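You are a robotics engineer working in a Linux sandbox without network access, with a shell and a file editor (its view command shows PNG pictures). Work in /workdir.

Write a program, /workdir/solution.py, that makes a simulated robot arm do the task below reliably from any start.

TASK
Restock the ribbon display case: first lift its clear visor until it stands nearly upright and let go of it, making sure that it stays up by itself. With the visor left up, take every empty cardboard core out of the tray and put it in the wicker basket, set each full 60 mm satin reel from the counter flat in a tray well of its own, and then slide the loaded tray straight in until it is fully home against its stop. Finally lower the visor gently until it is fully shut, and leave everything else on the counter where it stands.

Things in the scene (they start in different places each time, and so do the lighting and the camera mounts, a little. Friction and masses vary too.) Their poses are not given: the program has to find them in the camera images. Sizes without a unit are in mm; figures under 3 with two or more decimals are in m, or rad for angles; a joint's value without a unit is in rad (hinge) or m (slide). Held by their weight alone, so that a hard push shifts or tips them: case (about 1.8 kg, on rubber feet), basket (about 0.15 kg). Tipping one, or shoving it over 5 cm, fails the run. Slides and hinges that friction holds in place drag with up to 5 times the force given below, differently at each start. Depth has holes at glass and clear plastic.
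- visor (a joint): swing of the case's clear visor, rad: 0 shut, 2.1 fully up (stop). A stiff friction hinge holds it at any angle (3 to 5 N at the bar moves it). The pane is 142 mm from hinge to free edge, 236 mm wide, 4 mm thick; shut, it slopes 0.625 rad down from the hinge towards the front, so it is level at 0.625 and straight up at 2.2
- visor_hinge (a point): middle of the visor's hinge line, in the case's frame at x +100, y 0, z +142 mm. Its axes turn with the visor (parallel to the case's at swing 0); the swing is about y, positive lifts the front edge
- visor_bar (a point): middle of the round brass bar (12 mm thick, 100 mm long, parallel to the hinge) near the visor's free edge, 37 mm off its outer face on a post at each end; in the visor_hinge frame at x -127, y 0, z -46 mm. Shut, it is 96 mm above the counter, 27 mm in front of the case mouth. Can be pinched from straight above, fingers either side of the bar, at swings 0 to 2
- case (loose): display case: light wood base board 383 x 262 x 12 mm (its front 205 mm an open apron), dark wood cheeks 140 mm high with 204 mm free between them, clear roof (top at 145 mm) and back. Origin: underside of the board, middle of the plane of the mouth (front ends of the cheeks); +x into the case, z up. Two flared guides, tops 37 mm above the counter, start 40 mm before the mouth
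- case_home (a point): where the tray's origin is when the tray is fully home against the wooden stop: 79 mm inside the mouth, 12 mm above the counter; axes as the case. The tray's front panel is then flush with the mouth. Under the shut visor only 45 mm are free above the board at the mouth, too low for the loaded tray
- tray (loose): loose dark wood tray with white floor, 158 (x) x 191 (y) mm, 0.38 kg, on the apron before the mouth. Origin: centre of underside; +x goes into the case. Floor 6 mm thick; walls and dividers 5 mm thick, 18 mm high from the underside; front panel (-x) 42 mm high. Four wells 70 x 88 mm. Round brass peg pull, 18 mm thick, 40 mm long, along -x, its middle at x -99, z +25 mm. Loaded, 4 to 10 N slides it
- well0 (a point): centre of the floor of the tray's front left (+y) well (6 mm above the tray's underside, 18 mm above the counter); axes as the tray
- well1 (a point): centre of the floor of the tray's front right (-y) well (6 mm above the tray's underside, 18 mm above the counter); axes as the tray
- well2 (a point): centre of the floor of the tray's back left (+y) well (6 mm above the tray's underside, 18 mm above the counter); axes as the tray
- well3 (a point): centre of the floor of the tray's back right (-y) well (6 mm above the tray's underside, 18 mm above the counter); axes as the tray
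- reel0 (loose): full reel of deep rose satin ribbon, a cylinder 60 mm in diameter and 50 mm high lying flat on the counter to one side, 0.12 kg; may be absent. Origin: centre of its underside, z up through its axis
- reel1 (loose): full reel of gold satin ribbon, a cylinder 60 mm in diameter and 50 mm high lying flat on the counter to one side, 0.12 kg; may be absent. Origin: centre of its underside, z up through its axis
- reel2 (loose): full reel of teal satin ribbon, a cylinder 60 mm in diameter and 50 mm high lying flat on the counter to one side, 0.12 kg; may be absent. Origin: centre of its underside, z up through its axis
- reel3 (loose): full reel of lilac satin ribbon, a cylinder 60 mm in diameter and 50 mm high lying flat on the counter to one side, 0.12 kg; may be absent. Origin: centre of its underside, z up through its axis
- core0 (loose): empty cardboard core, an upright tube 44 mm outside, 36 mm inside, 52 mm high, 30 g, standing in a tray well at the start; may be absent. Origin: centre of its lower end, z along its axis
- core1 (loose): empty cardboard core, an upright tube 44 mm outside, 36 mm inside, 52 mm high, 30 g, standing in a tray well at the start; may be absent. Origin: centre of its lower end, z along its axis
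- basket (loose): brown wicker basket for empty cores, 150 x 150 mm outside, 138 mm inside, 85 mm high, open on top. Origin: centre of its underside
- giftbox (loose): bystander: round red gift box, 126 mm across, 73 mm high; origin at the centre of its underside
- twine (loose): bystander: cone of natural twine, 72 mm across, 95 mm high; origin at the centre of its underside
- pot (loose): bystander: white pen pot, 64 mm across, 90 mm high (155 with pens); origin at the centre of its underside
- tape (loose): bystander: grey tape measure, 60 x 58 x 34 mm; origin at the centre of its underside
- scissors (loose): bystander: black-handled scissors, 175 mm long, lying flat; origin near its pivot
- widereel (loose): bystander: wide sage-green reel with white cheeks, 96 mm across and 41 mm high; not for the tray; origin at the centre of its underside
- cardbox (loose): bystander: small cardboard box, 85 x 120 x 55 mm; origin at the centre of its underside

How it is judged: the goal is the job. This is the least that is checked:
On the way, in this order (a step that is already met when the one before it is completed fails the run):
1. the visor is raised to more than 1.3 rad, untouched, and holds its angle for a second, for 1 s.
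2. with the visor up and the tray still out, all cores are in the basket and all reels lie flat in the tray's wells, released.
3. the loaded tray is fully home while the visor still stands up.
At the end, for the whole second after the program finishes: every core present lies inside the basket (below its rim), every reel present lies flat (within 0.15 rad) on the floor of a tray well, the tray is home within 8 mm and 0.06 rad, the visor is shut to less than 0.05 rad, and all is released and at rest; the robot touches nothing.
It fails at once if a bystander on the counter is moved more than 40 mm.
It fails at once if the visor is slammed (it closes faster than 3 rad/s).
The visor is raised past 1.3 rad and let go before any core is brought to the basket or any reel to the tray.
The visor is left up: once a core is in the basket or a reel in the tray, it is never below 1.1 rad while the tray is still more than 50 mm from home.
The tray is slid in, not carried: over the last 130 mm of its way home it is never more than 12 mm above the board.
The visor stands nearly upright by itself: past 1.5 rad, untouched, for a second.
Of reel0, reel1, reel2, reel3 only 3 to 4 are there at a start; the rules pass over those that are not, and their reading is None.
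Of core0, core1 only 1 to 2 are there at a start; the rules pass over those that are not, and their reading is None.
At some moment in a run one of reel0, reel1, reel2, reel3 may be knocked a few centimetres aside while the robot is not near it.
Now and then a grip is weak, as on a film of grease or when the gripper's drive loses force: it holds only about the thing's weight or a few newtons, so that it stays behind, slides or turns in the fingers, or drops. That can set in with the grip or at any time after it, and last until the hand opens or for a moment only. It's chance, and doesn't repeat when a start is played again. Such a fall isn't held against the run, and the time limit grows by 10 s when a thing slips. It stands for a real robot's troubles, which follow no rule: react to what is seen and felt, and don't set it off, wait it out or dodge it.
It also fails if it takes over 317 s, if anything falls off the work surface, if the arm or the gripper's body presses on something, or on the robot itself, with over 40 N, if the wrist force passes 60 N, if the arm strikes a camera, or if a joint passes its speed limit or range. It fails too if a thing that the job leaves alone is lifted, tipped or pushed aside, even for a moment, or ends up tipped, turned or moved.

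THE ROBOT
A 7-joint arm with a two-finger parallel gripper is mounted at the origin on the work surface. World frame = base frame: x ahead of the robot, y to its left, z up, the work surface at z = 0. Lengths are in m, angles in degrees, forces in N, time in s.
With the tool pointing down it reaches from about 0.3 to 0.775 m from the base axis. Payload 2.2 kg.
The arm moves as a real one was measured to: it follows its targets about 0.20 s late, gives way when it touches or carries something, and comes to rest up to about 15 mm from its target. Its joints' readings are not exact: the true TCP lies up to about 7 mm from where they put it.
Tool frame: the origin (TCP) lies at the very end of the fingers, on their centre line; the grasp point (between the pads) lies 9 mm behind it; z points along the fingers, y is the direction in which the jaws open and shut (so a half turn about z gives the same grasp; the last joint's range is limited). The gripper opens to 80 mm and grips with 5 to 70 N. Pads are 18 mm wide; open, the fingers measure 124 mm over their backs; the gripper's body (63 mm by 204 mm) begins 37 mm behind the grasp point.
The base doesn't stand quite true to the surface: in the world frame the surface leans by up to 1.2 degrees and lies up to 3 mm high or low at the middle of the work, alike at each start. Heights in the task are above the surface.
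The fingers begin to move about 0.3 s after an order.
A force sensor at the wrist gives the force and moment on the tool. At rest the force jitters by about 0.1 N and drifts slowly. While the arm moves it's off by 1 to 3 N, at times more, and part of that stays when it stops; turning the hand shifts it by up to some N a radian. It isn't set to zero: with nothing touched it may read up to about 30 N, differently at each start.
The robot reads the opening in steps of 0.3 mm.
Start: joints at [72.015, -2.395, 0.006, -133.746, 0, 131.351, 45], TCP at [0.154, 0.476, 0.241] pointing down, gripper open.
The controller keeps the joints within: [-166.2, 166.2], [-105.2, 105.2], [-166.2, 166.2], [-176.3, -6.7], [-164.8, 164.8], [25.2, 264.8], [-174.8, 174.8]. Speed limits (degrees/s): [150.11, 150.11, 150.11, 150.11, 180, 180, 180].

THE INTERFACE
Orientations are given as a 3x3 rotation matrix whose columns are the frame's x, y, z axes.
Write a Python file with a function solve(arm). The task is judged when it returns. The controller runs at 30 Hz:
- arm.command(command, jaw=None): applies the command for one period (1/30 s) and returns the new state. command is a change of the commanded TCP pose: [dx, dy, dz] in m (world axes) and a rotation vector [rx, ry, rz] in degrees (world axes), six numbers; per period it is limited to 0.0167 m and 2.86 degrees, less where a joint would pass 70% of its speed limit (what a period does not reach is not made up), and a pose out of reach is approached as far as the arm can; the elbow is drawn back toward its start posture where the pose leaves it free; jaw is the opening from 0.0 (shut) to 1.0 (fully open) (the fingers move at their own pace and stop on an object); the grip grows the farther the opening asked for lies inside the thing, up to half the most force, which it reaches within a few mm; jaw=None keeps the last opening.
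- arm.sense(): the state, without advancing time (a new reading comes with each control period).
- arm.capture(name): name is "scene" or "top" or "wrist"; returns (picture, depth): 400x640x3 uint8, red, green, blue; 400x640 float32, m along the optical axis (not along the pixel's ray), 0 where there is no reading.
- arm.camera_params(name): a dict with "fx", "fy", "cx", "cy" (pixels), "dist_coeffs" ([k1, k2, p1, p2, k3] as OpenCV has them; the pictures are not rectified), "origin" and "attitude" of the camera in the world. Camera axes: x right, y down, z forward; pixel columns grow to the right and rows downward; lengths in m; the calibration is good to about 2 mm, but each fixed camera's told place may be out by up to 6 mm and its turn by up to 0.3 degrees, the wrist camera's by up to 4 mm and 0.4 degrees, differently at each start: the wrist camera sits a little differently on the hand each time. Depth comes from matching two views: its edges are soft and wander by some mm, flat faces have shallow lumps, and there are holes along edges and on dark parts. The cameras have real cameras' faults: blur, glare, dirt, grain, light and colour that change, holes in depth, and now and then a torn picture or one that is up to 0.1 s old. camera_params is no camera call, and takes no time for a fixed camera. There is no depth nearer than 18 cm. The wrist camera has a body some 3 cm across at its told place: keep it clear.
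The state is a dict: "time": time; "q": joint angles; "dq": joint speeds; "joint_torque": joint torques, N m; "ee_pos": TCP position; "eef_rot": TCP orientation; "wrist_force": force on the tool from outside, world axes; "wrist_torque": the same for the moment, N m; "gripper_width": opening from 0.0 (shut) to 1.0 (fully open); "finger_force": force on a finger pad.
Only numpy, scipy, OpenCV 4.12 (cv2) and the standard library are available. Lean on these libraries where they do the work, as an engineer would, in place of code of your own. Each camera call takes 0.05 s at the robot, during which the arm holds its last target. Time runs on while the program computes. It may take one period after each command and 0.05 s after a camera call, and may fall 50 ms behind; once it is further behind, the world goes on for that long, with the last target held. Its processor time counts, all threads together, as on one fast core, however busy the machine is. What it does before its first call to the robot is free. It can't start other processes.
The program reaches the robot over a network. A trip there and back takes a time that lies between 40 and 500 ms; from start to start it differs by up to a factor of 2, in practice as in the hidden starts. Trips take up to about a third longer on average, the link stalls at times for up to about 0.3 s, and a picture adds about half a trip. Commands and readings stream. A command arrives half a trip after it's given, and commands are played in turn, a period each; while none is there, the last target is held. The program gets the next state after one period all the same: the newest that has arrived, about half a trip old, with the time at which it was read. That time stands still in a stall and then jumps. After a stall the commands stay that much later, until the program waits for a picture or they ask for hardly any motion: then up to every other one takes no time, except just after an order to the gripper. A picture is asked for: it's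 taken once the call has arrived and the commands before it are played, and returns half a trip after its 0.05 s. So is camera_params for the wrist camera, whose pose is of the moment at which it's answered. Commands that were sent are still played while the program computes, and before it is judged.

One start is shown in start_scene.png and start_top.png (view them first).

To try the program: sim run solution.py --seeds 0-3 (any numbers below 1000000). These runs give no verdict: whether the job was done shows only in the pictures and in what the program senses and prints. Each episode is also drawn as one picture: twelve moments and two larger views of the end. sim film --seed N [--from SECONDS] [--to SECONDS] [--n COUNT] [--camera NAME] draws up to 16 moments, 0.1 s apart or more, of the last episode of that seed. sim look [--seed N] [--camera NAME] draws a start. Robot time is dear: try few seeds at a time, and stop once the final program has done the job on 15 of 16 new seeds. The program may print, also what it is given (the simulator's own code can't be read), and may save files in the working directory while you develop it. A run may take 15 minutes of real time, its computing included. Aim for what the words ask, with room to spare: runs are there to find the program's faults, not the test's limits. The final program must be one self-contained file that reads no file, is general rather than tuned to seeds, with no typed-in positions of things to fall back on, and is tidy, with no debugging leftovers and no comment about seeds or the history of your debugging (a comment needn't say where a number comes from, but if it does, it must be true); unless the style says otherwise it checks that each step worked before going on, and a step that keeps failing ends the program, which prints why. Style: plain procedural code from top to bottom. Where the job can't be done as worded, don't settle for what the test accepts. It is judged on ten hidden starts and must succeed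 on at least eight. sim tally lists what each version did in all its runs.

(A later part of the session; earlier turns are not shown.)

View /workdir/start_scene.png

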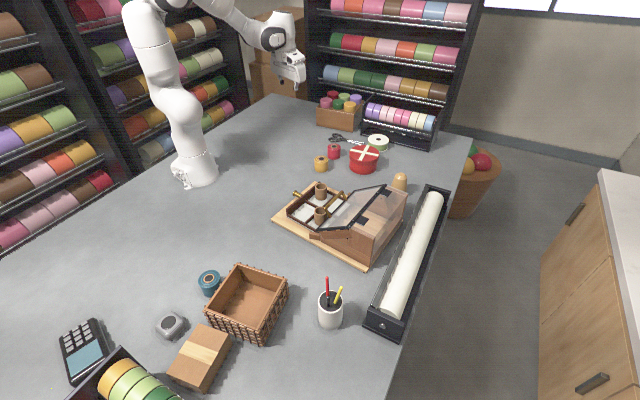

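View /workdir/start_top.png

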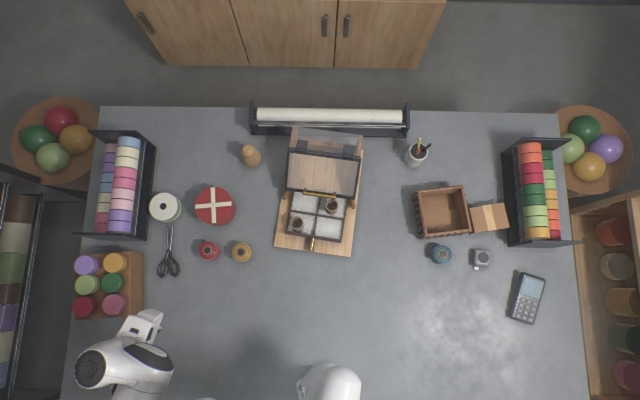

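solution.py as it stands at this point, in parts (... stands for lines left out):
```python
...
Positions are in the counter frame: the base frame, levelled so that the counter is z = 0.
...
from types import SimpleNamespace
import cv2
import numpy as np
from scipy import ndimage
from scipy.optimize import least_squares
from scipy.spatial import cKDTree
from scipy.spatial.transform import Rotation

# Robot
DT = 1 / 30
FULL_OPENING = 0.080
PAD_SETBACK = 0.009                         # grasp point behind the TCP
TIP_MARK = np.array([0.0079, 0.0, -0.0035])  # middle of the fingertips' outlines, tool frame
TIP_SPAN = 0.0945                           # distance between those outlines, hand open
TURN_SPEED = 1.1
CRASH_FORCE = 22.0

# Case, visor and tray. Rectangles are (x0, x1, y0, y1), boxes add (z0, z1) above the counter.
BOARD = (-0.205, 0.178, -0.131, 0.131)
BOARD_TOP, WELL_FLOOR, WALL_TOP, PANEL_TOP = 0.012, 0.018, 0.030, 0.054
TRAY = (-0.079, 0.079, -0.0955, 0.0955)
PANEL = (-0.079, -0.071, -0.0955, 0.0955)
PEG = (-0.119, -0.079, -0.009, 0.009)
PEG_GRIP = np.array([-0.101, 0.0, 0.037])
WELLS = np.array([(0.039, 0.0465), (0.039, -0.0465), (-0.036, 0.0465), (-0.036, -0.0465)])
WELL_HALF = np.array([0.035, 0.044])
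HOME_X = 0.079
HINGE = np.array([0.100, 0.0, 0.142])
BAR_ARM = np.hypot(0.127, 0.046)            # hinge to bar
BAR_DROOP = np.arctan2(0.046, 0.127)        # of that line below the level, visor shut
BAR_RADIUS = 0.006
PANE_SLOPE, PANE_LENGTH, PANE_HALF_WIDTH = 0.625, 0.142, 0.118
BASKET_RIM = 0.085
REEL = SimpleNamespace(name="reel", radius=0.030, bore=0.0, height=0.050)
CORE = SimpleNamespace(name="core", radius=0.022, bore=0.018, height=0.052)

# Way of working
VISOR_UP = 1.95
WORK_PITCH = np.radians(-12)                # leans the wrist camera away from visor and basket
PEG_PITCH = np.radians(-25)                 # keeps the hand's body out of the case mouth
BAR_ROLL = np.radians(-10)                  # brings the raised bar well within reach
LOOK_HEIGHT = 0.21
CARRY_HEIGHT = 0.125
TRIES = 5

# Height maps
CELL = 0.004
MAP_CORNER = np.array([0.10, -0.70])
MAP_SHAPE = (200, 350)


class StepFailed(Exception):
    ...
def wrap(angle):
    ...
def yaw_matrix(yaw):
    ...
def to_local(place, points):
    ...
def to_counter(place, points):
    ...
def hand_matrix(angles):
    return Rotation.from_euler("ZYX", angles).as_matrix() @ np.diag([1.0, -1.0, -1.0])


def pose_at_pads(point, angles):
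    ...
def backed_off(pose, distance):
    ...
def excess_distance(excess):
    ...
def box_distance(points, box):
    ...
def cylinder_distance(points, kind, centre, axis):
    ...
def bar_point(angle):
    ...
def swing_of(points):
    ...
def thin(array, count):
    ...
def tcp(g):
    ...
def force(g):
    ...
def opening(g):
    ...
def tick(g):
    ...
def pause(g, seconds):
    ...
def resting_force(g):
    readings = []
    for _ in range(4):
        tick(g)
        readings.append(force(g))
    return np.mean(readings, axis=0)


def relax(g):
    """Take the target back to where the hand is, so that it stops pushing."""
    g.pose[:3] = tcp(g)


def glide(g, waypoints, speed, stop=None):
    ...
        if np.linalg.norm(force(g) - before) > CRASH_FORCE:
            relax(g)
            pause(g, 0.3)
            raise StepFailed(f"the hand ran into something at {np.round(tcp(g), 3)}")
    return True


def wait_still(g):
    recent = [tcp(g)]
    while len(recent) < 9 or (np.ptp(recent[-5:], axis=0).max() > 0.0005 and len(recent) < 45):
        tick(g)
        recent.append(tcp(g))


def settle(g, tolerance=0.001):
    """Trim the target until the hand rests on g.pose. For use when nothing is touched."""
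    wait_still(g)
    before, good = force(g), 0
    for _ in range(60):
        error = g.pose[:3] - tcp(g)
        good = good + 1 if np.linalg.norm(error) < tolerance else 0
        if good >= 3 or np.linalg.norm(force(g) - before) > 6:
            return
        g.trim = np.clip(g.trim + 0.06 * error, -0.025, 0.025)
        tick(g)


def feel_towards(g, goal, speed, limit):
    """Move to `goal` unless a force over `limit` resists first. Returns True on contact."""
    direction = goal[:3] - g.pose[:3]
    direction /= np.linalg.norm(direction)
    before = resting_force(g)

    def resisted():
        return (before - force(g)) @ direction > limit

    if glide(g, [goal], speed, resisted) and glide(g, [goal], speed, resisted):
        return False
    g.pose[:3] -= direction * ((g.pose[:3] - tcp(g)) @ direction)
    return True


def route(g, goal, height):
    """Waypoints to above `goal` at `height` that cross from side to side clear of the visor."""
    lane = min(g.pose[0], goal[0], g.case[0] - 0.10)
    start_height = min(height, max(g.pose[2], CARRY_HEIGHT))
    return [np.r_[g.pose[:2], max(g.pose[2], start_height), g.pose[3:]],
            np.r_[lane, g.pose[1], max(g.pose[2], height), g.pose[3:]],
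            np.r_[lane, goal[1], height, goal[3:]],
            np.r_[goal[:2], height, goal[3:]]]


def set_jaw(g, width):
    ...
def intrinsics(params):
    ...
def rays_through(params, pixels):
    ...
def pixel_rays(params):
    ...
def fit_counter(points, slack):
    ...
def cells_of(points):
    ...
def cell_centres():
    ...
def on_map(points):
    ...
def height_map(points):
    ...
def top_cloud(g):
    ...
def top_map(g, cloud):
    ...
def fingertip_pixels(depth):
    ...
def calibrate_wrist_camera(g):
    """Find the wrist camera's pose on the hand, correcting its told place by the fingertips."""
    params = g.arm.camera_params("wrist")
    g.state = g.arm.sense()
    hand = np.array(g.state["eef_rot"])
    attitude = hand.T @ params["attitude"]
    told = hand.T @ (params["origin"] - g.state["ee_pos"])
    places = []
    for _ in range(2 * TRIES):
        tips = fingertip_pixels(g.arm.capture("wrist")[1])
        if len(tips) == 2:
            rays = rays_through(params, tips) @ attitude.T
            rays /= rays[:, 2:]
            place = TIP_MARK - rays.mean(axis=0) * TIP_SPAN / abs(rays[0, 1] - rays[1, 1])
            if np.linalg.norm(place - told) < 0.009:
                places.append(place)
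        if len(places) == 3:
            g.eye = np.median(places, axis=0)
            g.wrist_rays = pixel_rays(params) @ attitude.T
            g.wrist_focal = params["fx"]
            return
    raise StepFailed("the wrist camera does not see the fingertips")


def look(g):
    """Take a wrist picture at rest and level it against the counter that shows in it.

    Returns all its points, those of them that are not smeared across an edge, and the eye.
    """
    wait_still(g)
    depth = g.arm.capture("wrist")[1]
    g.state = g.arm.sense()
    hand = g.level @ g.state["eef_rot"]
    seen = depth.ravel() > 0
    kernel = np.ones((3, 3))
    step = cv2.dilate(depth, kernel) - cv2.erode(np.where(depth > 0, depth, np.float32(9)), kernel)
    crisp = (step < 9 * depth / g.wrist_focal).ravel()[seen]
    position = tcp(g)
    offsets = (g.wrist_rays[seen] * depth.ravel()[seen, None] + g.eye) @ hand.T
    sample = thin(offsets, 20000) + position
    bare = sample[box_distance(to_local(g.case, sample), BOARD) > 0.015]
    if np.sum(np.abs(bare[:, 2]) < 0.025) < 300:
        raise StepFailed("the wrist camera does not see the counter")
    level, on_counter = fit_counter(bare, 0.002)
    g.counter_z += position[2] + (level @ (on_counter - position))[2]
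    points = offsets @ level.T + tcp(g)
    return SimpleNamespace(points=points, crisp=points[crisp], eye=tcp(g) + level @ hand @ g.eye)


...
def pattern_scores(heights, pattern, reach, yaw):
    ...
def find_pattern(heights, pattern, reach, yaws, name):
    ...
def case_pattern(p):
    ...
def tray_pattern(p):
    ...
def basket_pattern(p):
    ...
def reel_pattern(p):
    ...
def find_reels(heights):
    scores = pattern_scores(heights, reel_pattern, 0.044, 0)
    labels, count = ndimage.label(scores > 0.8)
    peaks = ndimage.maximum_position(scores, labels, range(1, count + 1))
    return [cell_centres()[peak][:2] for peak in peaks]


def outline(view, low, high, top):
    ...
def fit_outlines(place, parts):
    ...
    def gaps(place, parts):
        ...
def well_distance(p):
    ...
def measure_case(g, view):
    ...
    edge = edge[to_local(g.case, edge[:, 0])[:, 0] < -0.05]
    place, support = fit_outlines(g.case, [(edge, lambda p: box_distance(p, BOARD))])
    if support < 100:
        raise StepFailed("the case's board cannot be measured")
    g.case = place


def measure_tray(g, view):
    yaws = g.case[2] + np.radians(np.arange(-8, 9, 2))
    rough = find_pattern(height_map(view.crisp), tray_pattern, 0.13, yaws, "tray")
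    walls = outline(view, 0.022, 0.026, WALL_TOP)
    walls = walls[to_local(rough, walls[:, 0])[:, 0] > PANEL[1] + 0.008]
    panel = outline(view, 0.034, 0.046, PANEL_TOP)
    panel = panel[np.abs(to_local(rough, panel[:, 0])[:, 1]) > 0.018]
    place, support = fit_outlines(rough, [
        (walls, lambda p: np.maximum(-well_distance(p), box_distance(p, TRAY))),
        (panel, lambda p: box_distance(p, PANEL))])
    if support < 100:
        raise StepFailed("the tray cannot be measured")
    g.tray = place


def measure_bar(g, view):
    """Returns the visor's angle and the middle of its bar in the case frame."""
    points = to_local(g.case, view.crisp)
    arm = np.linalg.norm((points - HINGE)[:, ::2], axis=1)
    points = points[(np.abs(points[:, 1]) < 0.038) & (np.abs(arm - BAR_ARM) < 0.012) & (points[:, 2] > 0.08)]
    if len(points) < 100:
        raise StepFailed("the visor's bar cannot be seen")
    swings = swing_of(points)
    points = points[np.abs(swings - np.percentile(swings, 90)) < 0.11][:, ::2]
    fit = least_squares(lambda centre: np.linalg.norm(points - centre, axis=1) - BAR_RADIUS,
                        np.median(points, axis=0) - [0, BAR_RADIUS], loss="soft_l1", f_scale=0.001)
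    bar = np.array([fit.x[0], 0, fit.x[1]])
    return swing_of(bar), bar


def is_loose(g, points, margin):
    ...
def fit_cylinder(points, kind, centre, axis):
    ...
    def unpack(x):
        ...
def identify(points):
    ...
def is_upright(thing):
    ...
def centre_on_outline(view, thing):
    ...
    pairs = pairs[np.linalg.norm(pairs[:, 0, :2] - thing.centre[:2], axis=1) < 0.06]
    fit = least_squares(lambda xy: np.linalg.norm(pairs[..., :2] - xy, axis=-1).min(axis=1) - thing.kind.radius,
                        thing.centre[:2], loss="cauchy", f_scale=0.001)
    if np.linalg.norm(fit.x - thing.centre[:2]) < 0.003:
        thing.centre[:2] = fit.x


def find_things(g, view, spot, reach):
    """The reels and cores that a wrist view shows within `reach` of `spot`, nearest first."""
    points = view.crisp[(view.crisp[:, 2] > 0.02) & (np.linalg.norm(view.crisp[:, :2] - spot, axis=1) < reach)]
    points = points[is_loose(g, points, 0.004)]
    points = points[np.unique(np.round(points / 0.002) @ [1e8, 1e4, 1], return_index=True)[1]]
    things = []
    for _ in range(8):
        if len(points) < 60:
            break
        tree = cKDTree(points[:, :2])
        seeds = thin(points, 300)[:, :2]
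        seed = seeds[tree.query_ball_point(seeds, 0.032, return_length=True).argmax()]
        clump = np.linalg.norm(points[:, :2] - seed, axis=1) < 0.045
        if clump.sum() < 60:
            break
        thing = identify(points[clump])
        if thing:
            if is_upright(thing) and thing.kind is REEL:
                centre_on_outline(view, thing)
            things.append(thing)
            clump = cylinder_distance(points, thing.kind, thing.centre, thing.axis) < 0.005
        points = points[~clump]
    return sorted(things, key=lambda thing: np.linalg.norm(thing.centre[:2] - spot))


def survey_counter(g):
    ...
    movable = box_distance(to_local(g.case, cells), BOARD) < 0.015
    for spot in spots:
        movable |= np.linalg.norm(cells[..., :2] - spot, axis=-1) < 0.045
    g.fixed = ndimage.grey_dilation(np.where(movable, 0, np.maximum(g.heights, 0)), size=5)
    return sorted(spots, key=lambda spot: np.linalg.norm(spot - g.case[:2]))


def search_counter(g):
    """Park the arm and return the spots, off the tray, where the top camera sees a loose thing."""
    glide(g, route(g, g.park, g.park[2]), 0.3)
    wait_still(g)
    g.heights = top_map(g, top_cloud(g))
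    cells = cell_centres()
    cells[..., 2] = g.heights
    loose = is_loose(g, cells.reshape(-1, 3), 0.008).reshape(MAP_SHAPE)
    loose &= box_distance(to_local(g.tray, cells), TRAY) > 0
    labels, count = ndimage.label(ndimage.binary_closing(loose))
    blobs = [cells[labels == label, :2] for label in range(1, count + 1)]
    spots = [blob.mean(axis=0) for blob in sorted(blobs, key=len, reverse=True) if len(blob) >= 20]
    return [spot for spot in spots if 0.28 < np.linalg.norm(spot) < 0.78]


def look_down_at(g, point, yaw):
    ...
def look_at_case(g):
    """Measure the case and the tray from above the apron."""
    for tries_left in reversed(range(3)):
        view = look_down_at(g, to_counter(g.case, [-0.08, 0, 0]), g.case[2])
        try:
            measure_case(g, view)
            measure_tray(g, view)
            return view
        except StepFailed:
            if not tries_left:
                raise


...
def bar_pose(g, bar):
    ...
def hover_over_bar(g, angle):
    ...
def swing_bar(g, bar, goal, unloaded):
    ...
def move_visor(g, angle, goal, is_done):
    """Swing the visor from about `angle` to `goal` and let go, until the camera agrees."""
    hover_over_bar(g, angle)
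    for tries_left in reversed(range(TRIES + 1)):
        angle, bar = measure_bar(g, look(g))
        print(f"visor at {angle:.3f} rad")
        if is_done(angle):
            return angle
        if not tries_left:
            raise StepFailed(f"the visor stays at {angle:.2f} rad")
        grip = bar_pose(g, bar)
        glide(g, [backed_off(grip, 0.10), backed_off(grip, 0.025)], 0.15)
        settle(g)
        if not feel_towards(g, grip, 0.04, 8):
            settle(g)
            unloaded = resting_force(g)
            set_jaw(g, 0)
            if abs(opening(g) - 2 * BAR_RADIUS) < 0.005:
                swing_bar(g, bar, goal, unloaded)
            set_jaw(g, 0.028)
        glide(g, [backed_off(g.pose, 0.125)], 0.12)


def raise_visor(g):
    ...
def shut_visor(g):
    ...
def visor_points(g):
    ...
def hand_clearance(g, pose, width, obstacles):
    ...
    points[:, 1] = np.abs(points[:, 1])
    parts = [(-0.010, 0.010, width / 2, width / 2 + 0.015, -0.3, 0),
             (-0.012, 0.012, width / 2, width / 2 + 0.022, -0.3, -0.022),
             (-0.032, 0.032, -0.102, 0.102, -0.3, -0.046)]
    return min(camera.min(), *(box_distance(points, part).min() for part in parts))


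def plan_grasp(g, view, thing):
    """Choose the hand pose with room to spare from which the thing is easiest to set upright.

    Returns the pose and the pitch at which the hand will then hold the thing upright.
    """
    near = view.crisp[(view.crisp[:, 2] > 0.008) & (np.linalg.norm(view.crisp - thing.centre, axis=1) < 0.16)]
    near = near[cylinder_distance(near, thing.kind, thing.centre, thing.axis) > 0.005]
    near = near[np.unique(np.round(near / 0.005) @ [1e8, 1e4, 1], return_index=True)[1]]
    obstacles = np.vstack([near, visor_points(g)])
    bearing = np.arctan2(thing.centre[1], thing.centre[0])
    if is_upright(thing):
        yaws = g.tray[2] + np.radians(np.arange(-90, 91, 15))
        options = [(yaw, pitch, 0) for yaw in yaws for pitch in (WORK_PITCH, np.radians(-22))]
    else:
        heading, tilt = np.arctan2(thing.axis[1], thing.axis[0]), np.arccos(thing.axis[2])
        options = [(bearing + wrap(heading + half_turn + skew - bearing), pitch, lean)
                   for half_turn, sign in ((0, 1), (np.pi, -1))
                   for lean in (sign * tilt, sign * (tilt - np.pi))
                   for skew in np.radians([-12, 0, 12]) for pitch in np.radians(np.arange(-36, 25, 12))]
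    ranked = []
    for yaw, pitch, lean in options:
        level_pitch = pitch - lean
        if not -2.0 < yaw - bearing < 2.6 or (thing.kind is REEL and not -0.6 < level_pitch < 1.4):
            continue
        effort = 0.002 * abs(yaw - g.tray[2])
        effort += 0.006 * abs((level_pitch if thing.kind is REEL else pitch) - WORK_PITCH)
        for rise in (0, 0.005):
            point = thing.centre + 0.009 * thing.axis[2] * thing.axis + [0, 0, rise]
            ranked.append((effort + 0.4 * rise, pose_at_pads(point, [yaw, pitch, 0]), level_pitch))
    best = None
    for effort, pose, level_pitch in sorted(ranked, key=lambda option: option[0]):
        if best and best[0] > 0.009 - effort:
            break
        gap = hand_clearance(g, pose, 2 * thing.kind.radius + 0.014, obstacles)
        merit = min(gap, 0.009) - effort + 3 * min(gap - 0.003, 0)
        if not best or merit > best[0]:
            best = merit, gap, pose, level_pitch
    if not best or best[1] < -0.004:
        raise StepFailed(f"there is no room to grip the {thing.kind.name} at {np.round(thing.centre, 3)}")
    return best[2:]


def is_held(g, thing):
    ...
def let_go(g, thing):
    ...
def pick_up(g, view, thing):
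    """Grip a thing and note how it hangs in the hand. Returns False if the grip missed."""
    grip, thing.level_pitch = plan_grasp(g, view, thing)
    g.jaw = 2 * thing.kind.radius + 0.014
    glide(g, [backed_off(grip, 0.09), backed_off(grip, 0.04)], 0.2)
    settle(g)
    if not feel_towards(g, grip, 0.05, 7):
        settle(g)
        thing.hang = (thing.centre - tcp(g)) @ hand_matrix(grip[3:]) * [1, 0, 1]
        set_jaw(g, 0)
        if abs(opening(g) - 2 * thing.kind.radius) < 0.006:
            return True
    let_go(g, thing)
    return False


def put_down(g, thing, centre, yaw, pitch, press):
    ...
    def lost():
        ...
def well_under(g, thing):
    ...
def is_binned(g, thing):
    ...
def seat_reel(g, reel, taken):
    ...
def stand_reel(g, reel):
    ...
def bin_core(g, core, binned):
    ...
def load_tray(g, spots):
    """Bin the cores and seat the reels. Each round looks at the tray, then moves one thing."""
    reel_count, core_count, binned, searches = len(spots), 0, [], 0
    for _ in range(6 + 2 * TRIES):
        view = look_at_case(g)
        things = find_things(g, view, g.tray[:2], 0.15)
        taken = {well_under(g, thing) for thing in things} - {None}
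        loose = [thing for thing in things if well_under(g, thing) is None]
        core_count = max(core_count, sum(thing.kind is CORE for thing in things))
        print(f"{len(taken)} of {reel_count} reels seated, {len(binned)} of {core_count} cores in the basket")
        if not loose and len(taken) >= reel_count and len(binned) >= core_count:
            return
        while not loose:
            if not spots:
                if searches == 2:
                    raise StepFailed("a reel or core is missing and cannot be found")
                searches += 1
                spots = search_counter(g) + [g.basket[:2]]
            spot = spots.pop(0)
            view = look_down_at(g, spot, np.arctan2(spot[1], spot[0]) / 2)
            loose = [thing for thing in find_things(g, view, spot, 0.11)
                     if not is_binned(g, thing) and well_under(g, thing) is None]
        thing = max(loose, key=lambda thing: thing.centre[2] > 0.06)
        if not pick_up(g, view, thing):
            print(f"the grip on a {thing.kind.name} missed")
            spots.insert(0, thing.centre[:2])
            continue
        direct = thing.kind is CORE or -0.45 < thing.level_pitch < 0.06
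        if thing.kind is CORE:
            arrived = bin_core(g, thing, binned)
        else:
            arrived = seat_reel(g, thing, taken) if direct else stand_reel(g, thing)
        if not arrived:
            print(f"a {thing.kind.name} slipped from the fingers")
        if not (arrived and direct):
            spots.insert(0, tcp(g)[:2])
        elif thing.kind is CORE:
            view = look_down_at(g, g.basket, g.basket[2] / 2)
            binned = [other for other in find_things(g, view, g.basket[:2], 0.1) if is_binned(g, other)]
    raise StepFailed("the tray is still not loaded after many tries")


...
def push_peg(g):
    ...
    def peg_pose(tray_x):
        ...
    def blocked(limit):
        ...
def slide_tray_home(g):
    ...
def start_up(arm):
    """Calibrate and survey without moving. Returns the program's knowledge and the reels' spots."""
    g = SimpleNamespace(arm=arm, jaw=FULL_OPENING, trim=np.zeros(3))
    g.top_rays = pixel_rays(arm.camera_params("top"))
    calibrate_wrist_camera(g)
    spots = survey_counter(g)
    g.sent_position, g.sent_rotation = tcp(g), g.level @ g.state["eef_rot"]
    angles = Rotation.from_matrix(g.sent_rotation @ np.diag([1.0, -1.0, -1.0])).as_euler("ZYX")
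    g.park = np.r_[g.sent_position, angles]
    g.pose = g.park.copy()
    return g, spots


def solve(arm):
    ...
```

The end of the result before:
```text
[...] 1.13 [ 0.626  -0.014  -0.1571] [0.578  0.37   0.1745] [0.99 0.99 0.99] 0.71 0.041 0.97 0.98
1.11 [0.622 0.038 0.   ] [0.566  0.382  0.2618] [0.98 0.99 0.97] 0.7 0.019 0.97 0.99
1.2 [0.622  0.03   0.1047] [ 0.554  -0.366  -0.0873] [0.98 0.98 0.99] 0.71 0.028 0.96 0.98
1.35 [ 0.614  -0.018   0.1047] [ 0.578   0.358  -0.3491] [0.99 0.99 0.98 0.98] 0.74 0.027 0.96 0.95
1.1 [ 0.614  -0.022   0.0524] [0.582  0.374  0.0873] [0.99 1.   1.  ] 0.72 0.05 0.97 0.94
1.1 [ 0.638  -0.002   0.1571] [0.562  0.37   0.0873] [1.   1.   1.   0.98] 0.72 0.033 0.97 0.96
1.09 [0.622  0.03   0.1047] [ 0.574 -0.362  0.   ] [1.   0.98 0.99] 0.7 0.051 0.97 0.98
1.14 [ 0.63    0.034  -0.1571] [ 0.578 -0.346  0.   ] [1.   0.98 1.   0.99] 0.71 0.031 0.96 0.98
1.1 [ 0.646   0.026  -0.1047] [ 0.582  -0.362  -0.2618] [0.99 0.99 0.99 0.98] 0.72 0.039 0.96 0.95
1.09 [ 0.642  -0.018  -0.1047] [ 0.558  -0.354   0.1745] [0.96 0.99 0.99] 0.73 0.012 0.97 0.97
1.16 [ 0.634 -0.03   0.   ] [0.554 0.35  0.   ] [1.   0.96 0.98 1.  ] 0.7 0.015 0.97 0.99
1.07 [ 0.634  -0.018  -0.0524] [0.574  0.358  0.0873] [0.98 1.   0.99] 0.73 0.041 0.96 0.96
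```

```bash
cd /workdir; sed -i 's/scores > 0.8)/scores > 0.85)/' solution.py; cat > wrap.txt <<'E'

# ---- development wrapper
import pickle as _pk, copy as _cp, traceback as _tb, builtins as _b
_solve=solve; _D=dict(log=[],views=[],ev=[]); _G=[None]
def _t(): return _G[0].state['time'] if _G[0] else 0
def print(*a): _b.print(f"[{_t():6.1f}]",*a)
def _f(x): return np.array2string(np.asarray(x)*1000,precision=1,suppress_small=True)
_tick=tick
def tick(g):
    _G[0]=g;_tick(g);_D['log'].append(np.r_[g.state['time'],g.pose,tcp(g),force(g),opening(g),g.jaw,g.trim,g.state['q'],g.state['finger_force']])
_look=look
def look(g):
    v=_look(g);_D['views'].append(dict(t=_t(),points=v.points.astype('f2' if 0 else 'f4')[v.points[:,2]>0.003],crisp=v.crisp.astype('f4')[v.crisp[:,2]>0.003],eye=v.eye,
       g={k:_cp.deepcopy(x) for k,x in vars(g).items() if k not in('arm','top_rays','wrist_rays','heights')}));return v
def _w(name,show):
    f=globals()[name]
    def h(*a,**k):
        t0=_t();r=f(*a,**k);_D['ev'].append((name,t0,_t()))
        if show:
            s=show(r,*a)
            if s: print('  ',name,s)
        return r
    globals()[name]=h
_w('measure_tray',lambda r,g,v:f"case {_f(g.case)} tray-in-case {_f(to_local(g.case,np.r_[g.tray[:2],0])[:2])} {1000*(g.tray[2]-g.case[2]):.0f} z {_f(g.counter_z)}")
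_w('measure_bar',lambda r,g,v:f"{_f(r[1])} off {_f(r[1]-bar_point(r[0]))}")
def _wl(g,t):
    p=to_local(g.tray,t.centre);d=p[:2]-WELLS;i=np.linalg.norm(d,axis=1).argmin()
    return f"w{i}{_f(d[i])}" if np.linalg.norm(d[i])<.04 else _f(t.centre[:2])
_w('find_things',lambda r,g,*a:' | '.join(f"{t.kind.name} {_wl(g,t)} z{t.centre[2]*1000:.0f} t{np.arccos(t.axis[2]):.2f} c{t.cover:.2f} s{t.share:.2f}" for t in r) or 'none')
_w('plan_grasp',lambda r,*a:f"{np.degrees(r[0][3:5]).round()} lp {np.degrees(r[1]):.0f}")
_w('swing_bar',lambda r,*a:f"{r:.3f}")
_w('search_counter',lambda r,*a:str(np.round(r,3).tolist()))
_w('feel_towards',lambda r,g,goal,*a:f"contact {_f(tcp(g)-goal[:3])}" if r else None)
for _n in 'settle push_peg set_jaw put_down pick_up'.split(): _w(_n,None)
#INJECT
def solve(arm):
    name=f"/workdir/data/r_{arm.camera_params('top')['origin'][0]:.5f}.pkl"
    try: _solve(arm)
    except Exception: _b.print(_tb.format_exc())
    _b.print(name); _D['log']=np.array(_D['log']); _pk.dump(_D,open(name,'wb'))
E
cat > go.sh <<'E'
cat solution.py wrap.txt > dev.py; sim run dev.py --seeds $1
E
time sh go.sh 1
```

```text
seed 1: ran (67.66 s, 1.14 s of it while the program computed)
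  peaks (forces smoothed over 0.04 s; joint_speed as a share of its limit): {'wrist_N': 1.92, 'joint_speed': 0.67}
  printed:
    [   5.6]    measure_tray case [629.3  25.7 126.3] tray-in-case [-80.8   5.1] -13 z 8.4
    [   8.9]    measure_bar [-24.2   0.   96.2] off [2.5 0.  0.9]
    [   8.9] visor at -0.006 rad
    [  20.4]    measure_bar [-24.1   0.   96.4] off [2.7 0.  1. ]
    [  20.4] visor at -0.005 rad
    [  31.8]    measure_bar [-24.1   0.   96.4] off [2.7 0.  1. ]
    [  31.8] visor at -0.005 rad
    [  43.3]    measure_bar [-23.9   0.   96.5] off [2.9 0.  1. ]
    [  43.3] visor at -0.004 rad
    [  54.7]    measure_bar [-23.9   0.   96.4] off [2.8 0.  1. ]
    [  54.7] visor at -0.005 rad
    [  66.3]    measure_bar [-24.1   0.   96.4] off [2.7 0.  1. ]
    [  66.3] visor at -0.004 rad
    [  66.3] stopped: the visor stays at -0.00 rad
    /workdir/data/r_0.31595.pkl
seed 1 drawn, picture: /workdir/pics/film_22_1.png
1 run

real	1m3.949s
user	0m0.035s
sys	0m0.024s
```

```bash
cd /workdir; cat > lg.py <<'E'
import pickle,sys,numpy as np
np.set_printoptions(precision=1,suppress=True,linewidth=200,floatmode='fixed')
D=pickle.load(open(f'data/r_{sys.argv[1]}.pkl','rb'));L=D['log'];a,b,k=float(sys.argv[2]),float(sys.argv[3]),int(sys.argv[4])
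M=L[(L[:,0]>a)&(L[:,0]<b)]
for r in M[::k]: print(f"{r[0]:.2f}",r[1:4]*1e3,'err',(r[7:10]-r[1:4])*1e3,'F',r[10:13]-M[0,10:13],'w',r[13:15]*1e3,'trim',r[15:18]*1e3,r[18:25].round().astype(int),round(r[25],1))
print([(n,round(x,1),round(y,1)) for n,x,y in D['ev'] if a<x<b])
E
python3 lg.py 0.31595 8 21 5
```

```text
8.01 [581.8  19.8 210.2] err [-43.4 124.0  18.1] F [0.0 0.0 0.0] w [28.0 28.0] trim [0.0 0.0 0.0] [ 117  -46  -93 -123  -59  117  -15] 0.0
8.18 [582.5  19.8 210.2] err [-17.5 123.0  16.5] F [ 2.0 -0.7 -1.0] w [28.0 28.0] trim [0.0 0.0 0.0] [ 122  -45  -97 -118  -59  117  -18] 0.0
8.34 [582.5  19.8 210.2] err [ -8.9 125.3  17.3] F [ 1.5 -0.7 -0.6] w [28.0 28.0] trim [0.0 0.0 0.0] [ 124  -45  -98 -116  -58  117  -19] 0.0
8.51 [582.5  19.8 210.2] err [ -7.7 125.7  18.6] F [ 0.8 -0.5 -0.5] w [28.0 28.0] trim [0.0 0.0 0.0] [ 124  -44  -99 -116  -57  118  -19] 0.0
8.68 [582.5  19.8 210.2] err [ -7.1 125.0  19.4] F [ 0.9 -0.4 -0.6] w [28.0 28.0] trim [0.0 0.0 0.0] [ 124  -43  -99 -116  -56  118  -20] 0.0
9.05 [582.6  19.8 210.0] err [ -6.5 124.6  19.6] F [ 1.1 -0.4 -0.7] w [28.0 28.0] trim [0.0 0.0 0.0] [ 125  -42 -100 -116  -55  119  -20] 0.0
9.22 [585.1  20.1 201.3] err [ -8.9 124.3  28.6] F [ 1.0 -0.5 -0.2] w [28.0 28.0] trim [0.0 0.0 0.0] [ 125  -41 -101 -116  -55  119  -21] 0.0
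9.38 [590.2  20.7 180.9] err [-12.8 123.3  45.6] F [ 0.2 -0.6  0.2] w [28.0 28.0] trim [0.0 0.0 0.0] [ 125  -41 -101 -116  -54  120  -21] 0.0
9.55 [594.4  21.3 158.1] err [-15.2 123.1  53.8] F [1.3 0.3 0.2] w [28.0 28.0] trim [0.0 0.0 0.0] [ 127  -41 -104 -116  -54  122  -21] 0.0
9.72 [598.5  21.8 135.0] err [-17.9 122.2  55.5] F [ 1.3 -0.9 -0.8] w [28.0 28.0] trim [0.0 0.0 0.0] [ 130  -41 -108 -116  -55  124  -21] 0.0
9.88 [601.8  22.2 116.0] err [-18.4 120.4  56.4] F [ 1.0 -0.7 -0.2] w [28.0 28.0] trim [0.0 0.0 0.0] [ 132  -41 -112 -116  -56  126  -21] 0.0
10.06 [602.5  22.3 112.0] err [-15.6 119.6  39.5] F [ 1.8 -0.1 -0.3] w [28.0 28.0] trim [0.0 0.0 0.0] [ 135  -43 -115 -116  -58  127  -20] 0.0
10.22 [602.5  22.3 112.0] err [-14.1 120.8  26.1] F [ 1.5 -1.0 -0.8] w [28.0 28.0] trim [0.0 0.0 0.0] [ 136  -44 -116 -115  -59  128  -19] 0.0
10.38 [602.5  22.3 112.0] err [-12.9 121.7  23.3] F [ 1.2 -0.5 -0.5] w [28.0 28.0] trim [0.0 0.0 0.0] [ 136  -45 -117 -115  -59  128  -19] 0.0
10.55 [602.5  22.3 112.0] err [-11.8 121.4  24.0] F [ 1.2 -0.4 -0.5] w [28.0 28.0] trim [0.0 0.0 0.0] [ 136  -45 -117 -114  -59  128  -19] 0.0
10.72 [602.5  22.3 112.0] err [-11.6 121.5  24.2] F [ 1.1 -0.3 -0.5] w [28.0 28.0] trim [  2.1 -21.9  -4.4] [ 136  -45 -117 -114  -59  128  -19] 0.0
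10.88 [602.5  22.3 112.0] err [-10.7 118.2  23.1] F [ 0.6  0.8 -0.4] w [28.0 28.0] trim [  5.5 -25.0 -11.6] [ 136  -45 -117 -114  -59  128  -19] 0.0
11.06 [602.5  22.3 112.0] err [ -6.4 101.8  17.5] F [ 0.2 -1.0  0.1] w [28.0 28.0] trim [  8.2 -25.0 -17.9] [ 135  -45 -118 -114  -60  128  -19] 0.0
11.22 [602.5  22.3 112.0] err [-4.9 96.5 10.8] F [ 0.9 -0.5 -0.5] w [28.0 28.0] trim [  9.9 -25.0 -22.4] [ 135  -46 -118 -114  -61  129  -19] 0.0
11.38 [602.5  22.3 112.0] err [-4.2 96.3  5.9] F [ 1.2 -0.5 -0.3] w [28.0 28.0] trim [ 11.3 -25.0 -25.0] [ 135  -46 -119 -114  -61  129  -19] 0.0
11.55 [602.5  22.3 112.0] err [-2.8 96.9  2.2] F [ 1.1 -0.7 -0.2] w [28.0 28.0] trim [ 12.3 -25.0 -25.0] [ 136  -47 -119 -114  -62  129  -19] 0.0
11.72 [602.5  22.3 112.0] err [-1.2 97.7  0.7] F [ 0.9 -0.8 -0.6] w [28.0 28.0] trim [ 13.0 -25.0 -25.0] [ 136  -47 -119 -113  -62  129  -19] 0.0
11.88 [602.5  22.3 112.0] err [ 0.0 98.0  0.8] F [ 0.9 -0.5 -0.5] w [28.0 28.0] trim [ 13.2 -25.0 -25.0] [ 136  -47 -119 -113  -62  129  -19] 0.0
12.05 [602.5  22.3 112.0] err [ 0.7 98.0  0.9] F [ 1.1 -0.7 -0.6] w [28.0 28.0] trim [ 13.1 -25.0 -25.0] [ 136  -48 -119 -113  -62  129  -19] 0.0
12.22 [602.5  22.3 112.0] err [ 0.9 97.9  0.7] F [ 1.0 -0.7 -0.4] w [28.0 28.0] trim [ 12.8 -25.0 -25.0] [ 136  -48 -119 -113  -62  129  -19] 0.0
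12.39 [602.5  22.3 112.0] err [ 0.9 98.0  0.6] F [ 1.2 -0.8 -0.6] w [28.0 28.0] trim [ 12.6 -25.0 -25.0] [ 136  -48 -119 -113  -62  129  -19] 0.0
12.55 [602.5  22.3 112.0] err [ 0.9 98.0  0.5] F [ 1.0 -0.6 -0.4] w [28.0 28.0] trim [ 12.3 -25.0 -25.0] [ 136  -48 -119 -113  -62  129  -19] 0.0
12.72 [602.5  22.3 112.0] err [ 0.9 98.0  0.5] F [ 0.9 -0.6 -0.4] w [28.0 28.0] trim [ 12.2 -25.0 -25.0] [ 136  -48 -119 -113  -62  129  -19] 0.0
12.88 [602.6  22.3 111.4] err [ 0.8 97.9  0.9] F [ 1.0 -0.6 -0.4] w [28.0 28.0] trim [ 12.2 -25.0 -25.0] [ 136  -48 -119 -113  -62  129  -19] 0.0
13.06 [603.6  22.4 105.5] err [-0.2 97.8  6.8] F [ 0.8 -0.6 -0.3] w [28.0 28.0] trim [ 12.2 -25.0 -25.0] [ 136  -48 -119 -113  -62  129  -19] 0.0
13.22 [604.8  22.6  99.0] err [-1.5 97.3 11.3] F [ 1.3 -0.5  0.0] w [28.0 28.0] trim [ 12.2 -25.0 -25.0] [ 136  -48 -119 -113  -63  129  -19] 0.0
13.39 [605.9  22.7  92.5] err [-2.3 96.4 12.0] F [ 0.9 -0.1 -0.6] w [28.0 28.0] trim [ 12.2 -25.0 -25.0] [ 137  -48 -120 -113  -63  129  -19] 0.0
13.56 [606.8  22.8  87.4] err [-2.3 96.2 10.2] F [ 1.0 -0.6 -0.1] w [28.0 28.0] trim [ 12.2 -25.0 -25.0] [ 137  -49 -121 -112  -64  130  -19] 0.0
13.72 [606.8  22.8  87.3] err [-1.2 96.4  4.1] F [ 0.8 -0.5 -1.0] w [28.0 28.0] trim [ 12.2 -25.0 -25.0] [ 138  -50 -121 -112  -64  130  -19] 0.0
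13.88 [606.8  22.8  87.3] err [-0.5 96.9  0.7] F [ 1.2 -0.5 -0.8] w [28.0 28.0] trim [ 12.2 -25.0 -25.0] [ 138  -50 -122 -112  -65  130  -19] 0.0
14.06 [606.8  22.8  87.3] err [ 0.1 96.9  0.4] F [ 1.1 -0.3 -0.8] w [28.0 28.0] trim [ 12.2 -25.0 -25.0] [ 138  -51 -122 -112  -65  130  -19] 0.0
14.22 [606.8  22.8  87.3] err [ 0.4 96.8  0.6] F [ 1.0 -0.2 -0.5] w [28.0 28.0] trim [ 12.2 -25.0 -25.0] [ 138  -51 -122 -112  -65  130  -19] 0.0
14.39 [606.8  22.8  87.3] err [ 0.4 96.7  0.6] F [ 1.0 -0.2 -0.7] w [28.0 28.0] trim [ 12.1 -25.0 -25.0] [ 138  -51 -122 -112  -65  130  -19] 0.0
14.55 [606.8  22.8  87.3] err [ 0.5 96.7  0.6] F [ 0.9 -0.2 -0.7] w [28.0 28.0] trim [ 11.9 -25.0 -25.0] [ 138  -51 -122 -112  -65  130  -19] 0.0
14.72 [606.8  22.8  87.3] err [ 0.5 96.7  0.5] F [ 0.9 -0.3 -0.6] w [28.0 28.0] trim [ 11.8 -25.0 -25.0] [ 138  -51 -122 -112  -65  130  -19] 0.0
14.89 [606.8  22.8  87.3] err [ 0.5 96.7  0.4] F [ 1.1 -0.2 -0.7] w [28.0 28.0] trim [ 11.6 -25.0 -25.0] [ 138  -51 -122 -112  -65  130  -19] 0.0
15.05 [606.8  22.8  87.3] err [ 0.5 96.7  0.3] F [ 0.9 -0.1 -0.6] w [28.0 28.0] trim [ 11.5 -25.0 -25.0] [ 138  -51 -122 -112  -65  130  -19] 0.0
15.22 [606.8  22.8  87.3] err [ 0.5 96.7  0.3] F [ 1.0 -0.3 -0.6] w [28.0 28.0] trim [ 11.3 -25.0 -25.0] [ 138  -51 -122 -112  -65  130  -19] 0.0
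15.38 [606.8  22.8  87.3] err [ 0.5 96.7  0.2] F [ 1.1 -0.4 -0.6] w [28.0 28.0] trim [ 11.2 -25.0 -25.0] [ 138  -51 -122 -112  -65  130  -19] 0.0
15.53 [606.8  22.8  87.3] err [ 0.5 96.7  0.2] F [ 1.0 -0.3 -0.7] w [28.0 28.0] trim [ 11.0 -25.0 -25.0] [ 138  -51 -122 -112  -65  130  -19] 0.0
15.72 [606.8  22.8  87.3] err [ 0.5 96.7  0.1] F [ 1.0 -0.3 -0.7] w [28.0 28.0] trim [ 10.9 -25.0 -25.0] [ 138  -51 -122 -112  -65  130  -19] 0.0
15.89 [606.8  22.8  87.3] err [ 0.5 96.7  0.1] F [ 0.9 -0.3 -0.8] w [28.0 28.0] trim [ 10.7 -25.0 -25.0] [ 138  -51 -122 -112  -65  130  -19] 0.0
16.06 [606.8  22.8  87.3] err [ 0.5 96.7  0.0] F [ 0.9 -0.4 -0.8] w [28.0 28.0] trim [ 10.6 -25.0 -25.0] [ 138  -51 -122 -112  -65  130  -19] 0.0
16.23 [606.8  22.8  87.3] err [ 0.5 96.7  0.0] F [ 0.7 -0.3 -0.6] w [28.0 28.0] trim [ 10.5 -25.0 -25.0] [ 138  -51 -122 -112  -65  130  -19] 0.0
16.39 [606.8  22.8  87.3] err [ 0.6 96.7 -0.0] F [ 0.8 -0.3 -0.6] w [28.0  0.0] trim [ 10.5 -25.0 -25.0] [ 138  -51 -122 -112  -65  130  -19] 0.0
16.55 [606.8  22.8  87.3] err [ 0.6 96.7 -0.1] F [ 0.7 -0.3 -0.7] w [28.0  0.0] trim [ 10.5 -25.0 -25.0] [ 138  -51 -122 -112  -65  130  -19] 0.0
16.72 [606.8  22.8  87.3] err [ 0.6 96.7 -0.1] F [ 0.8 -0.3 -0.6] w [26.3  0.0] trim [ 10.5 -25.0 -25.0] [ 138  -51 -122 -112  -65  130  -19] 0.0
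16.88 [606.8  22.8  87.3] err [ 0.6 96.7 -0.1] F [ 0.8 -0.5 -0.7] w [11.6  0.0] trim [ 10.5 -25.0 -25.0] [ 138  -51 -122 -112  -65  130  -19] 0.0
17.06 [606.8  22.8  87.3] err [ 0.6 96.7 -0.1] F [ 0.7 -0.5 -0.5] w [0.3 0.0] trim [ 10.5 -25.0 -25.0] [ 138  -51 -122 -112  -65  130  -19] 0.0
17.23 [606.8  22.8  87.3] err [ 0.6 96.7 -0.2] F [ 0.7 -0.4 -0.7] w [0.3 0.0] trim [ 10.5 -25.0 -25.0] [ 138  -51 -122 -112  -65  130  -19] 0.0
17.39 [606.8  22.8  87.3] err [ 0.6 96.7 -0.2] F [ 0.8 -0.4 -0.6] w [ 0.3 28.0] trim [ 10.5 -25.0 -25.0] [ 138  -51 -122 -112  -65  130  -19] 0.0
17.55 [606.8  22.8  87.3] err [ 0.6 96.7 -0.2] F [ 0.8 -0.4 -0.6] w [ 0.3 28.0] trim [ 10.5 -25.0 -25.0] [ 138  -51 -122 -112  -65  130  -19] 0.0
17.72 [606.8  22.8  87.3] err [ 0.6 96.7 -0.2] F [ 0.8 -0.3 -0.7] w [ 7.2 28.0] trim [ 10.5 -25.0 -25.0] [ 138  -51 -122 -112  -65  130  -19] 0.0
17.89 [606.8  22.8  87.3] err [ 0.6 96.7 -0.2] F [ 0.7 -0.3 -0.5] w [24.3 28.0] trim [ 10.5 -25.0 -25.0] [ 138  -51 -122 -112  -65  130  -19] 0.0
18.06 [606.8  22.8  87.3] err [ 0.6 96.7 -0.2] F [ 0.9 -0.3 -0.5] w [28.0 28.0] trim [ 10.5 -25.0 -25.0] [ 138  -51 -122 -112  -65  130  -19] 0.0
18.23 [606.8  22.8  87.3] err [ 0.6 96.7 -0.3] F [ 0.7 -0.3 -0.5] w [28.0 28.0] trim [ 10.5 -25.0 -25.0] [ 138  -51 -122 -112  -65  130  -19] 0.0
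18.39 [606.3  22.8  90.1] err [ 1.1 96.7 -3.1] F [ 0.9 -0.4 -0.7] w [28.0 28.0] trim [ 10.5 -25.0 -25.0] [ 138  -51 -122 -112  -65  130  -19] 0.0
18.56 [603.5  22.4 106.6] err [  3.9  97.1 -19.5] F [ 0.7 -0.5 -0.7] w [28.0 28.0] trim [ 10.5 -25.0 -25.0] [ 138  -51 -122 -112  -65  130  -19] 0.0
18.73 [600.1  22.0 125.8] err [  8.1 100.4 -35.3] F [ 1.1 -1.3 -1.0] w [28.0 28.0] trim [ 10.5 -25.0 -25.0] [ 138  -51 -121 -112  -65  130  -19] 0.0
18.88 [596.7  21.6 145.0] err [ 15.1 104.7 -41.0] F [ 0.9 -0.6 -0.1] w [28.0 28.0] trim [ 10.5 -25.0 -25.0] [ 137  -51 -119 -112  -65  130  -19] 0.0
19.06 [593.4  21.1 164.3] err [ 20.8 104.9 -39.4] F [ 0.7 -0.8 -1.1] w [28.0 28.0] trim [ 10.5 -25.0 -25.0] [ 135  -50 -117 -112  -64  128  -19] 0.0
19.22 [590.0  20.7 183.5] err [ 22.2 105.2 -39.1] F [ 1.3 -0.6 -0.2] w [28.0 28.0] trim [ 10.5 -25.0 -25.0] [ 133  -48 -114 -112  -62  127  -20] 0.0
19.38 [586.7  20.3 202.3] err [ 22.0 105.5 -37.8] F [ 1.6 -0.7 -0.6] w [28.0 28.0] trim [ 10.5 -25.0 -25.0] [ 131  -46 -112 -113  -60  126  -21] 0.0
19.56 [585.3  20.1 210.4] err [ 19.6 105.2 -25.2] F [ 1.3 -0.6 -0.9] w [28.0 28.0] trim [ 10.5 -25.0 -25.0] [ 130  -44 -110 -114  -58  125  -22] 0.0
19.72 [585.3  20.1 210.4] err [ 16.7 104.2  -9.4] F [ 0.4 -0.7  0.4] w [28.0 28.0] trim [ 10.5 -25.0 -25.0] [ 128  -42 -108 -114  -56  124  -23] 0.0
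19.88 [585.3  20.1 210.4] err [ 14.6 103.3  -4.2] F [ 1.2 -0.7 -0.4] w [28.0 28.0] trim [ 10.5 -25.0 -25.0] [ 128  -41 -107 -114  -55  124  -23] 0.0
20.06 [585.3  20.1 210.4] err [ 12.6 104.0  -4.5] F [ 0.5 -0.4 -0.5] w [28.0 28.0] trim [ 10.5 -25.0 -25.0] [ 128  -41 -107 -115  -55  124  -23] 0.0
20.22 [585.3  20.1 210.4] err [ 11.9 104.5  -4.7] F [ 0.9 -0.3 -0.6] w [28.0 28.0] trim [ 10.5 -25.0 -25.0] [ 128  -41 -107 -115  -55  124  -23] 0.0
20.62 [585.5  20.1 209.5] err [ 11.1 104.5  -3.5] F [ 1.0 -0.7 -0.7] w [28.0 28.0] trim [ 10.5 -25.0 -25.0] [ 128  -41 -107 -115  -54  124  -23] 0.0
20.77 [588.0  20.5 195.5] err [  8.4 103.7  10.2] F [ 1.0 -0.5 -0.3] w [28.0 28.0] trim [ 10.5 -25.0 -25.0] [ 128  -41 -107 -115  -54  124  -23] 0.0
20.95 [592.2  21.0 172.2] err [ 3.0 99.9 27.9] F [ 0.8 -0.9 -0.1] w [28.0 28.0] trim [ 10.5 -25.0 -25.0] [ 128  -41 -108 -115  -54  124  -23] 0.0
[('measure_bar', 8.9, 8.9), ('settle', 10.1, 12.6), ('feel_towards', 12.6, 13.9), ('settle', 13.9, 16.1), ('set_jaw', 16.3, 17.2), ('set_jaw', 17.2, 18.2), ('measure_bar', 20.4, 20.4)]
```

```bash
cd /workdir; python3 - <<'E'
s=open('solution.py').read()
def rep(a,b):
    global s
    assert s.count(a)==1,a
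    s=s.replace(a,b)
rep("lane = min(g.pose[0], goal[0], g.case[0] - 0.10)","lane = max(min(g.pose[0], goal[0], g.case[0] - 0.10), NEAREST_LANE)")
rep("CARRY_HEIGHT = 0.125\n","CARRY_HEIGHT = 0.125\nNEAREST_LANE = 0.38                         # crossing nearer the base than this twists the elbow\n")
rep('''def relax(g):''','''def anchor(g):
    """Count commands afresh from where the hand is."""
    g.sent_position, g.sent_rotation = tcp(g), g.level @ g.state["eef_rot"]
    angles = Rotation.from_matrix(g.sent_rotation @ FINGERS_DOWN).as_euler("ZYX")
    g.pose = np.r_[g.sent_position, g.pose[3:] + wrap(angles - g.pose[3:])]
    g.trim = np.zeros(3)


def relax(g):''')
rep('.as_matrix() @ np.diag([1.0, -1.0, -1.0])\n','.as_matrix() @ FINGERS_DOWN\n')
rep("FULL_OPENING = 0.080\n","FINGERS_DOWN = np.diag([1.0, -1.0, -1.0])\nFULL_OPENING = 0.080\n")
rep('''def settle(g, tolerance=0.001):
    """Trim the target until the hand rests on g.pose. For use when nothing is touched."""
    wait_still(g)
''','''def arrive(g):
    """Wait for the hand to stop, and make up for motion that the controller cut short."""
    goal = g.pose
    for _ in range(3):
        wait_still(g)
        turn = Rotation.from_matrix(hand_matrix(goal[3:]).T @ g.level @ g.state["eef_rot"]).magnitude()
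        if np.linalg.norm(goal[:3] - tcp(g)) < 0.022 and turn < 0.06:
            return
        anchor(g)
        glide(g, [goal], 0.08)
    raise StepFailed(f"the hand cannot reach {np.round(goal[:3], 3)}")


def settle(g, tolerance=0.001):
    """Trim the target until the hand rests on g.pose. For use when nothing is touched."""
    arrive(g)
''')
rep('''    wait_still(g)
    depth = g.arm''','''    arrive(g)
    depth = g.arm''')
rep('''    g.sent_position, g.sent_rotation = tcp(g), g.level @ g.state["eef_rot"]
    angles = Rotation.from_matrix(g.sent_rotation @ np.diag([1.0, -1.0, -1.0])).as_euler("ZYX")
    g.park = np.r_[g.sent_position, angles]
    g.pose = g.park.copy()
''','''    anchor(g)
    g.park = g.pose.copy()
''')
rep("jaw=FULL_OPENING, trim=np.zeros(3))","jaw=FULL_OPENING, pose=np.zeros(6))")
open('solution.py','w').write(s)
E
time sh go.sh 1
```

```text
seed 1: ran (202.07 s, 5.34 s of it while the program computed)
  peaks (forces smoothed over 0.04 s; joint_speed as a share of its limit): {'wrist_N': 12.65, 'joint_speed': 0.47}
  printed:
    [   5.7]    measure_tray case [630.3  27.4 139.6] tray-in-case [-81.1  -2.4] -16 z 9.7
    [   8.9]    measure_bar [-24.7   0.   96.4] off [2.1 0.  0.8]
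    [   8.9] visor at -0.003 rad
    [  21.2]    swing_bar 1.993
    [  24.0]    measure_bar [112.    0.  277.8] off [0.1 0.  1.3]
    [  24.0] visor at 2.006 rad
    [  25.4]    measure_bar [112.   0. 278.] off [0.1 0.  1.4]
    [  28.7]    measure_tray case [630.7  25.9 131.9] tray-in-case [-67.7  -1.5] -10 z 9.8
    [  28.7]    find_things core w2[  1.1 -15.9] z45 t0.01 c1.00 s1.00 | core w1[-0.4 -3.5] z45 t0.00 c1.00 s1.00
    [  28.7] 0 of 3 reels seated, 0 of 2 cores in the basket
    [  28.7]    plan_grasp [  7. -12.] lp -12
    [  51.3]    find_things core [ 586.3 -366.7] z32 t0.07 c0.75 s0.99
    [  54.2]    measure_tray case [634.7  26.8 133.7] tray-in-case [-71.7  -1.6] -13 z 9.7
    [  54.2]    find_things core w1[-0.2 -3.8] z45 t0.01 c1.00 s1.00
    [  54.2] 0 of 3 reels seated, 1 of 2 cores in the basket
    [  54.2]    plan_grasp [  7. -12.] lp -12
    [  76.7]    find_things core [ 528.6 -351.5] z32 t0.01 c1.00 s1.00
    [  79.6]    measure_tray case [644.   28.8 137.8] tray-in-case [-81.2  -1.9] -18 z 9.7
    [  79.6]    find_things none
    [  79.6] 0 of 3 reels seated, 1 of 2 cores in the basket
    [  82.3]    find_things reel [ 438.1 -266.5] z26 t0.00 c0.96 s0.96
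    [  82.3]    plan_grasp [ -8. -12.] lp -12
    [ 102.0]    feel_towards contact [-0.3  0.4  5. ]
    [ 105.5]    measure_tray case [643.8  28.5 136.5] tray-in-case [-81.1  -1.8] -16 z 9.8
    [ 105.5]    find_things reel w1[-1.3 -1.5] z44 t0.00 c1.00 s0.96
    [ 105.5] 1 of 3 reels seated, 1 of 2 cores in the basket
    [ 108.9]    find_things reel [434.6 373.2] z26 t0.01 c1.00 s0.97
    [ 108.9]    plan_grasp [  7. -12.] lp -12
    [ 127.3]    feel_towards contact [ 0.2 -0.3  9.6]
    [ 130.7]    measure_tray case [643.8  28.7 135.3] tray-in-case [-81.1  -1.7] -15 z 9.9
    [ 130.7]    find_things reel w0[-0.2 -1.8] z44 t0.01 c1.00 s0.97 | reel w1[-1.  -1.4] z44 t0.01 c0.97 s0.97
    [ 130.7] 2 of 3 reels seated, 1 of 2 cores in the basket
    [ 134.1]    find_things reel [ 369.8 -332.5] z26 t0.01 c1.00 s0.97
    [ 134.1]    plan_grasp [  7. -12.] lp -12
    [ 153.9]    feel_towards contact [-1.5  0.3  6. ]
    [ 157.2]    measure_tray case [643.5  28.1 135.7] tray-in-case [-81.   -1.7] -18 z 9.8
    [ 157.2]    find_things reel w1[-1.6 -1.4] z44 t0.00 c0.99 s0.96 | reel w3[-2.  -1.6] z44 t0.00 c1.00 s0.95 | reel w0[ 2.9 -1.7] z44 t0.01 c0.97 s0.96
    [ 157.2] 3 of 3 reels seated, 1 of 2 cores in the basket
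    [ 161.8]    search_counter [[0.587, -0.348], [0.534, -0.341], [0.693, -0.054]]
    [ 168.3]    find_things core [ 584.8 -360.8] z32 t0.01 c1.00 s1.00 | core [ 532.4 -351.7] z32 t0.04 c1.00 s0.73
    [ 170.1]    find_things core [ 527.  -350.8] z32 t0.02 c1.00 s1.00 | core [ 585.1 -359.3] z33 t0.02 c0.71 s0.99
    [ 173.3]    find_things reel w1[-0.7  0.4] z44 t0.01 c0.92 s0.98
    [ 176.4]    find_things core [ 532.8 -352.6] z33 t0.05 c0.96 s0.84 | core [ 587.5 -364.8] z33 t0.09 c0.75 s1.00
    [ 182.1]    search_counter [[0.587, -0.349], [0.532, -0.34], [0.691, -0.055], [0.697, 0.174]]
    [ 188.6]    find_things core [ 585.  -361.5] z32 t0.01 c1.00 s1.00 | core [ 528.3 -349.7] z32 t0.01 c1.00 s1.00
    [ 190.3]    find_things core [ 532.1 -351.8] z33 t0.05 c1.00 s0.79
    [ 193.6]    find_things reel w1[-0.7  0.4] z44 t0.00 c0.94 s0.97
    [ 196.6]    find_things none
    [ 200.4]    find_things core [ 583.7 -363.5] z32 t0.04 c0.75 s1.00 | core [ 532.5 -352.9] z33 t0.05 c0.96 s0.86
    [ 200.4] stopped: a reel or core is missing and cannot be found
    /workdir/data/r_0.31595.pkl
seed 1 drawn, picture: /workdir/pics/film_23_1.png
1 run

real	3m6.857s
user	0m0.032s
sys	0m0.003s
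```

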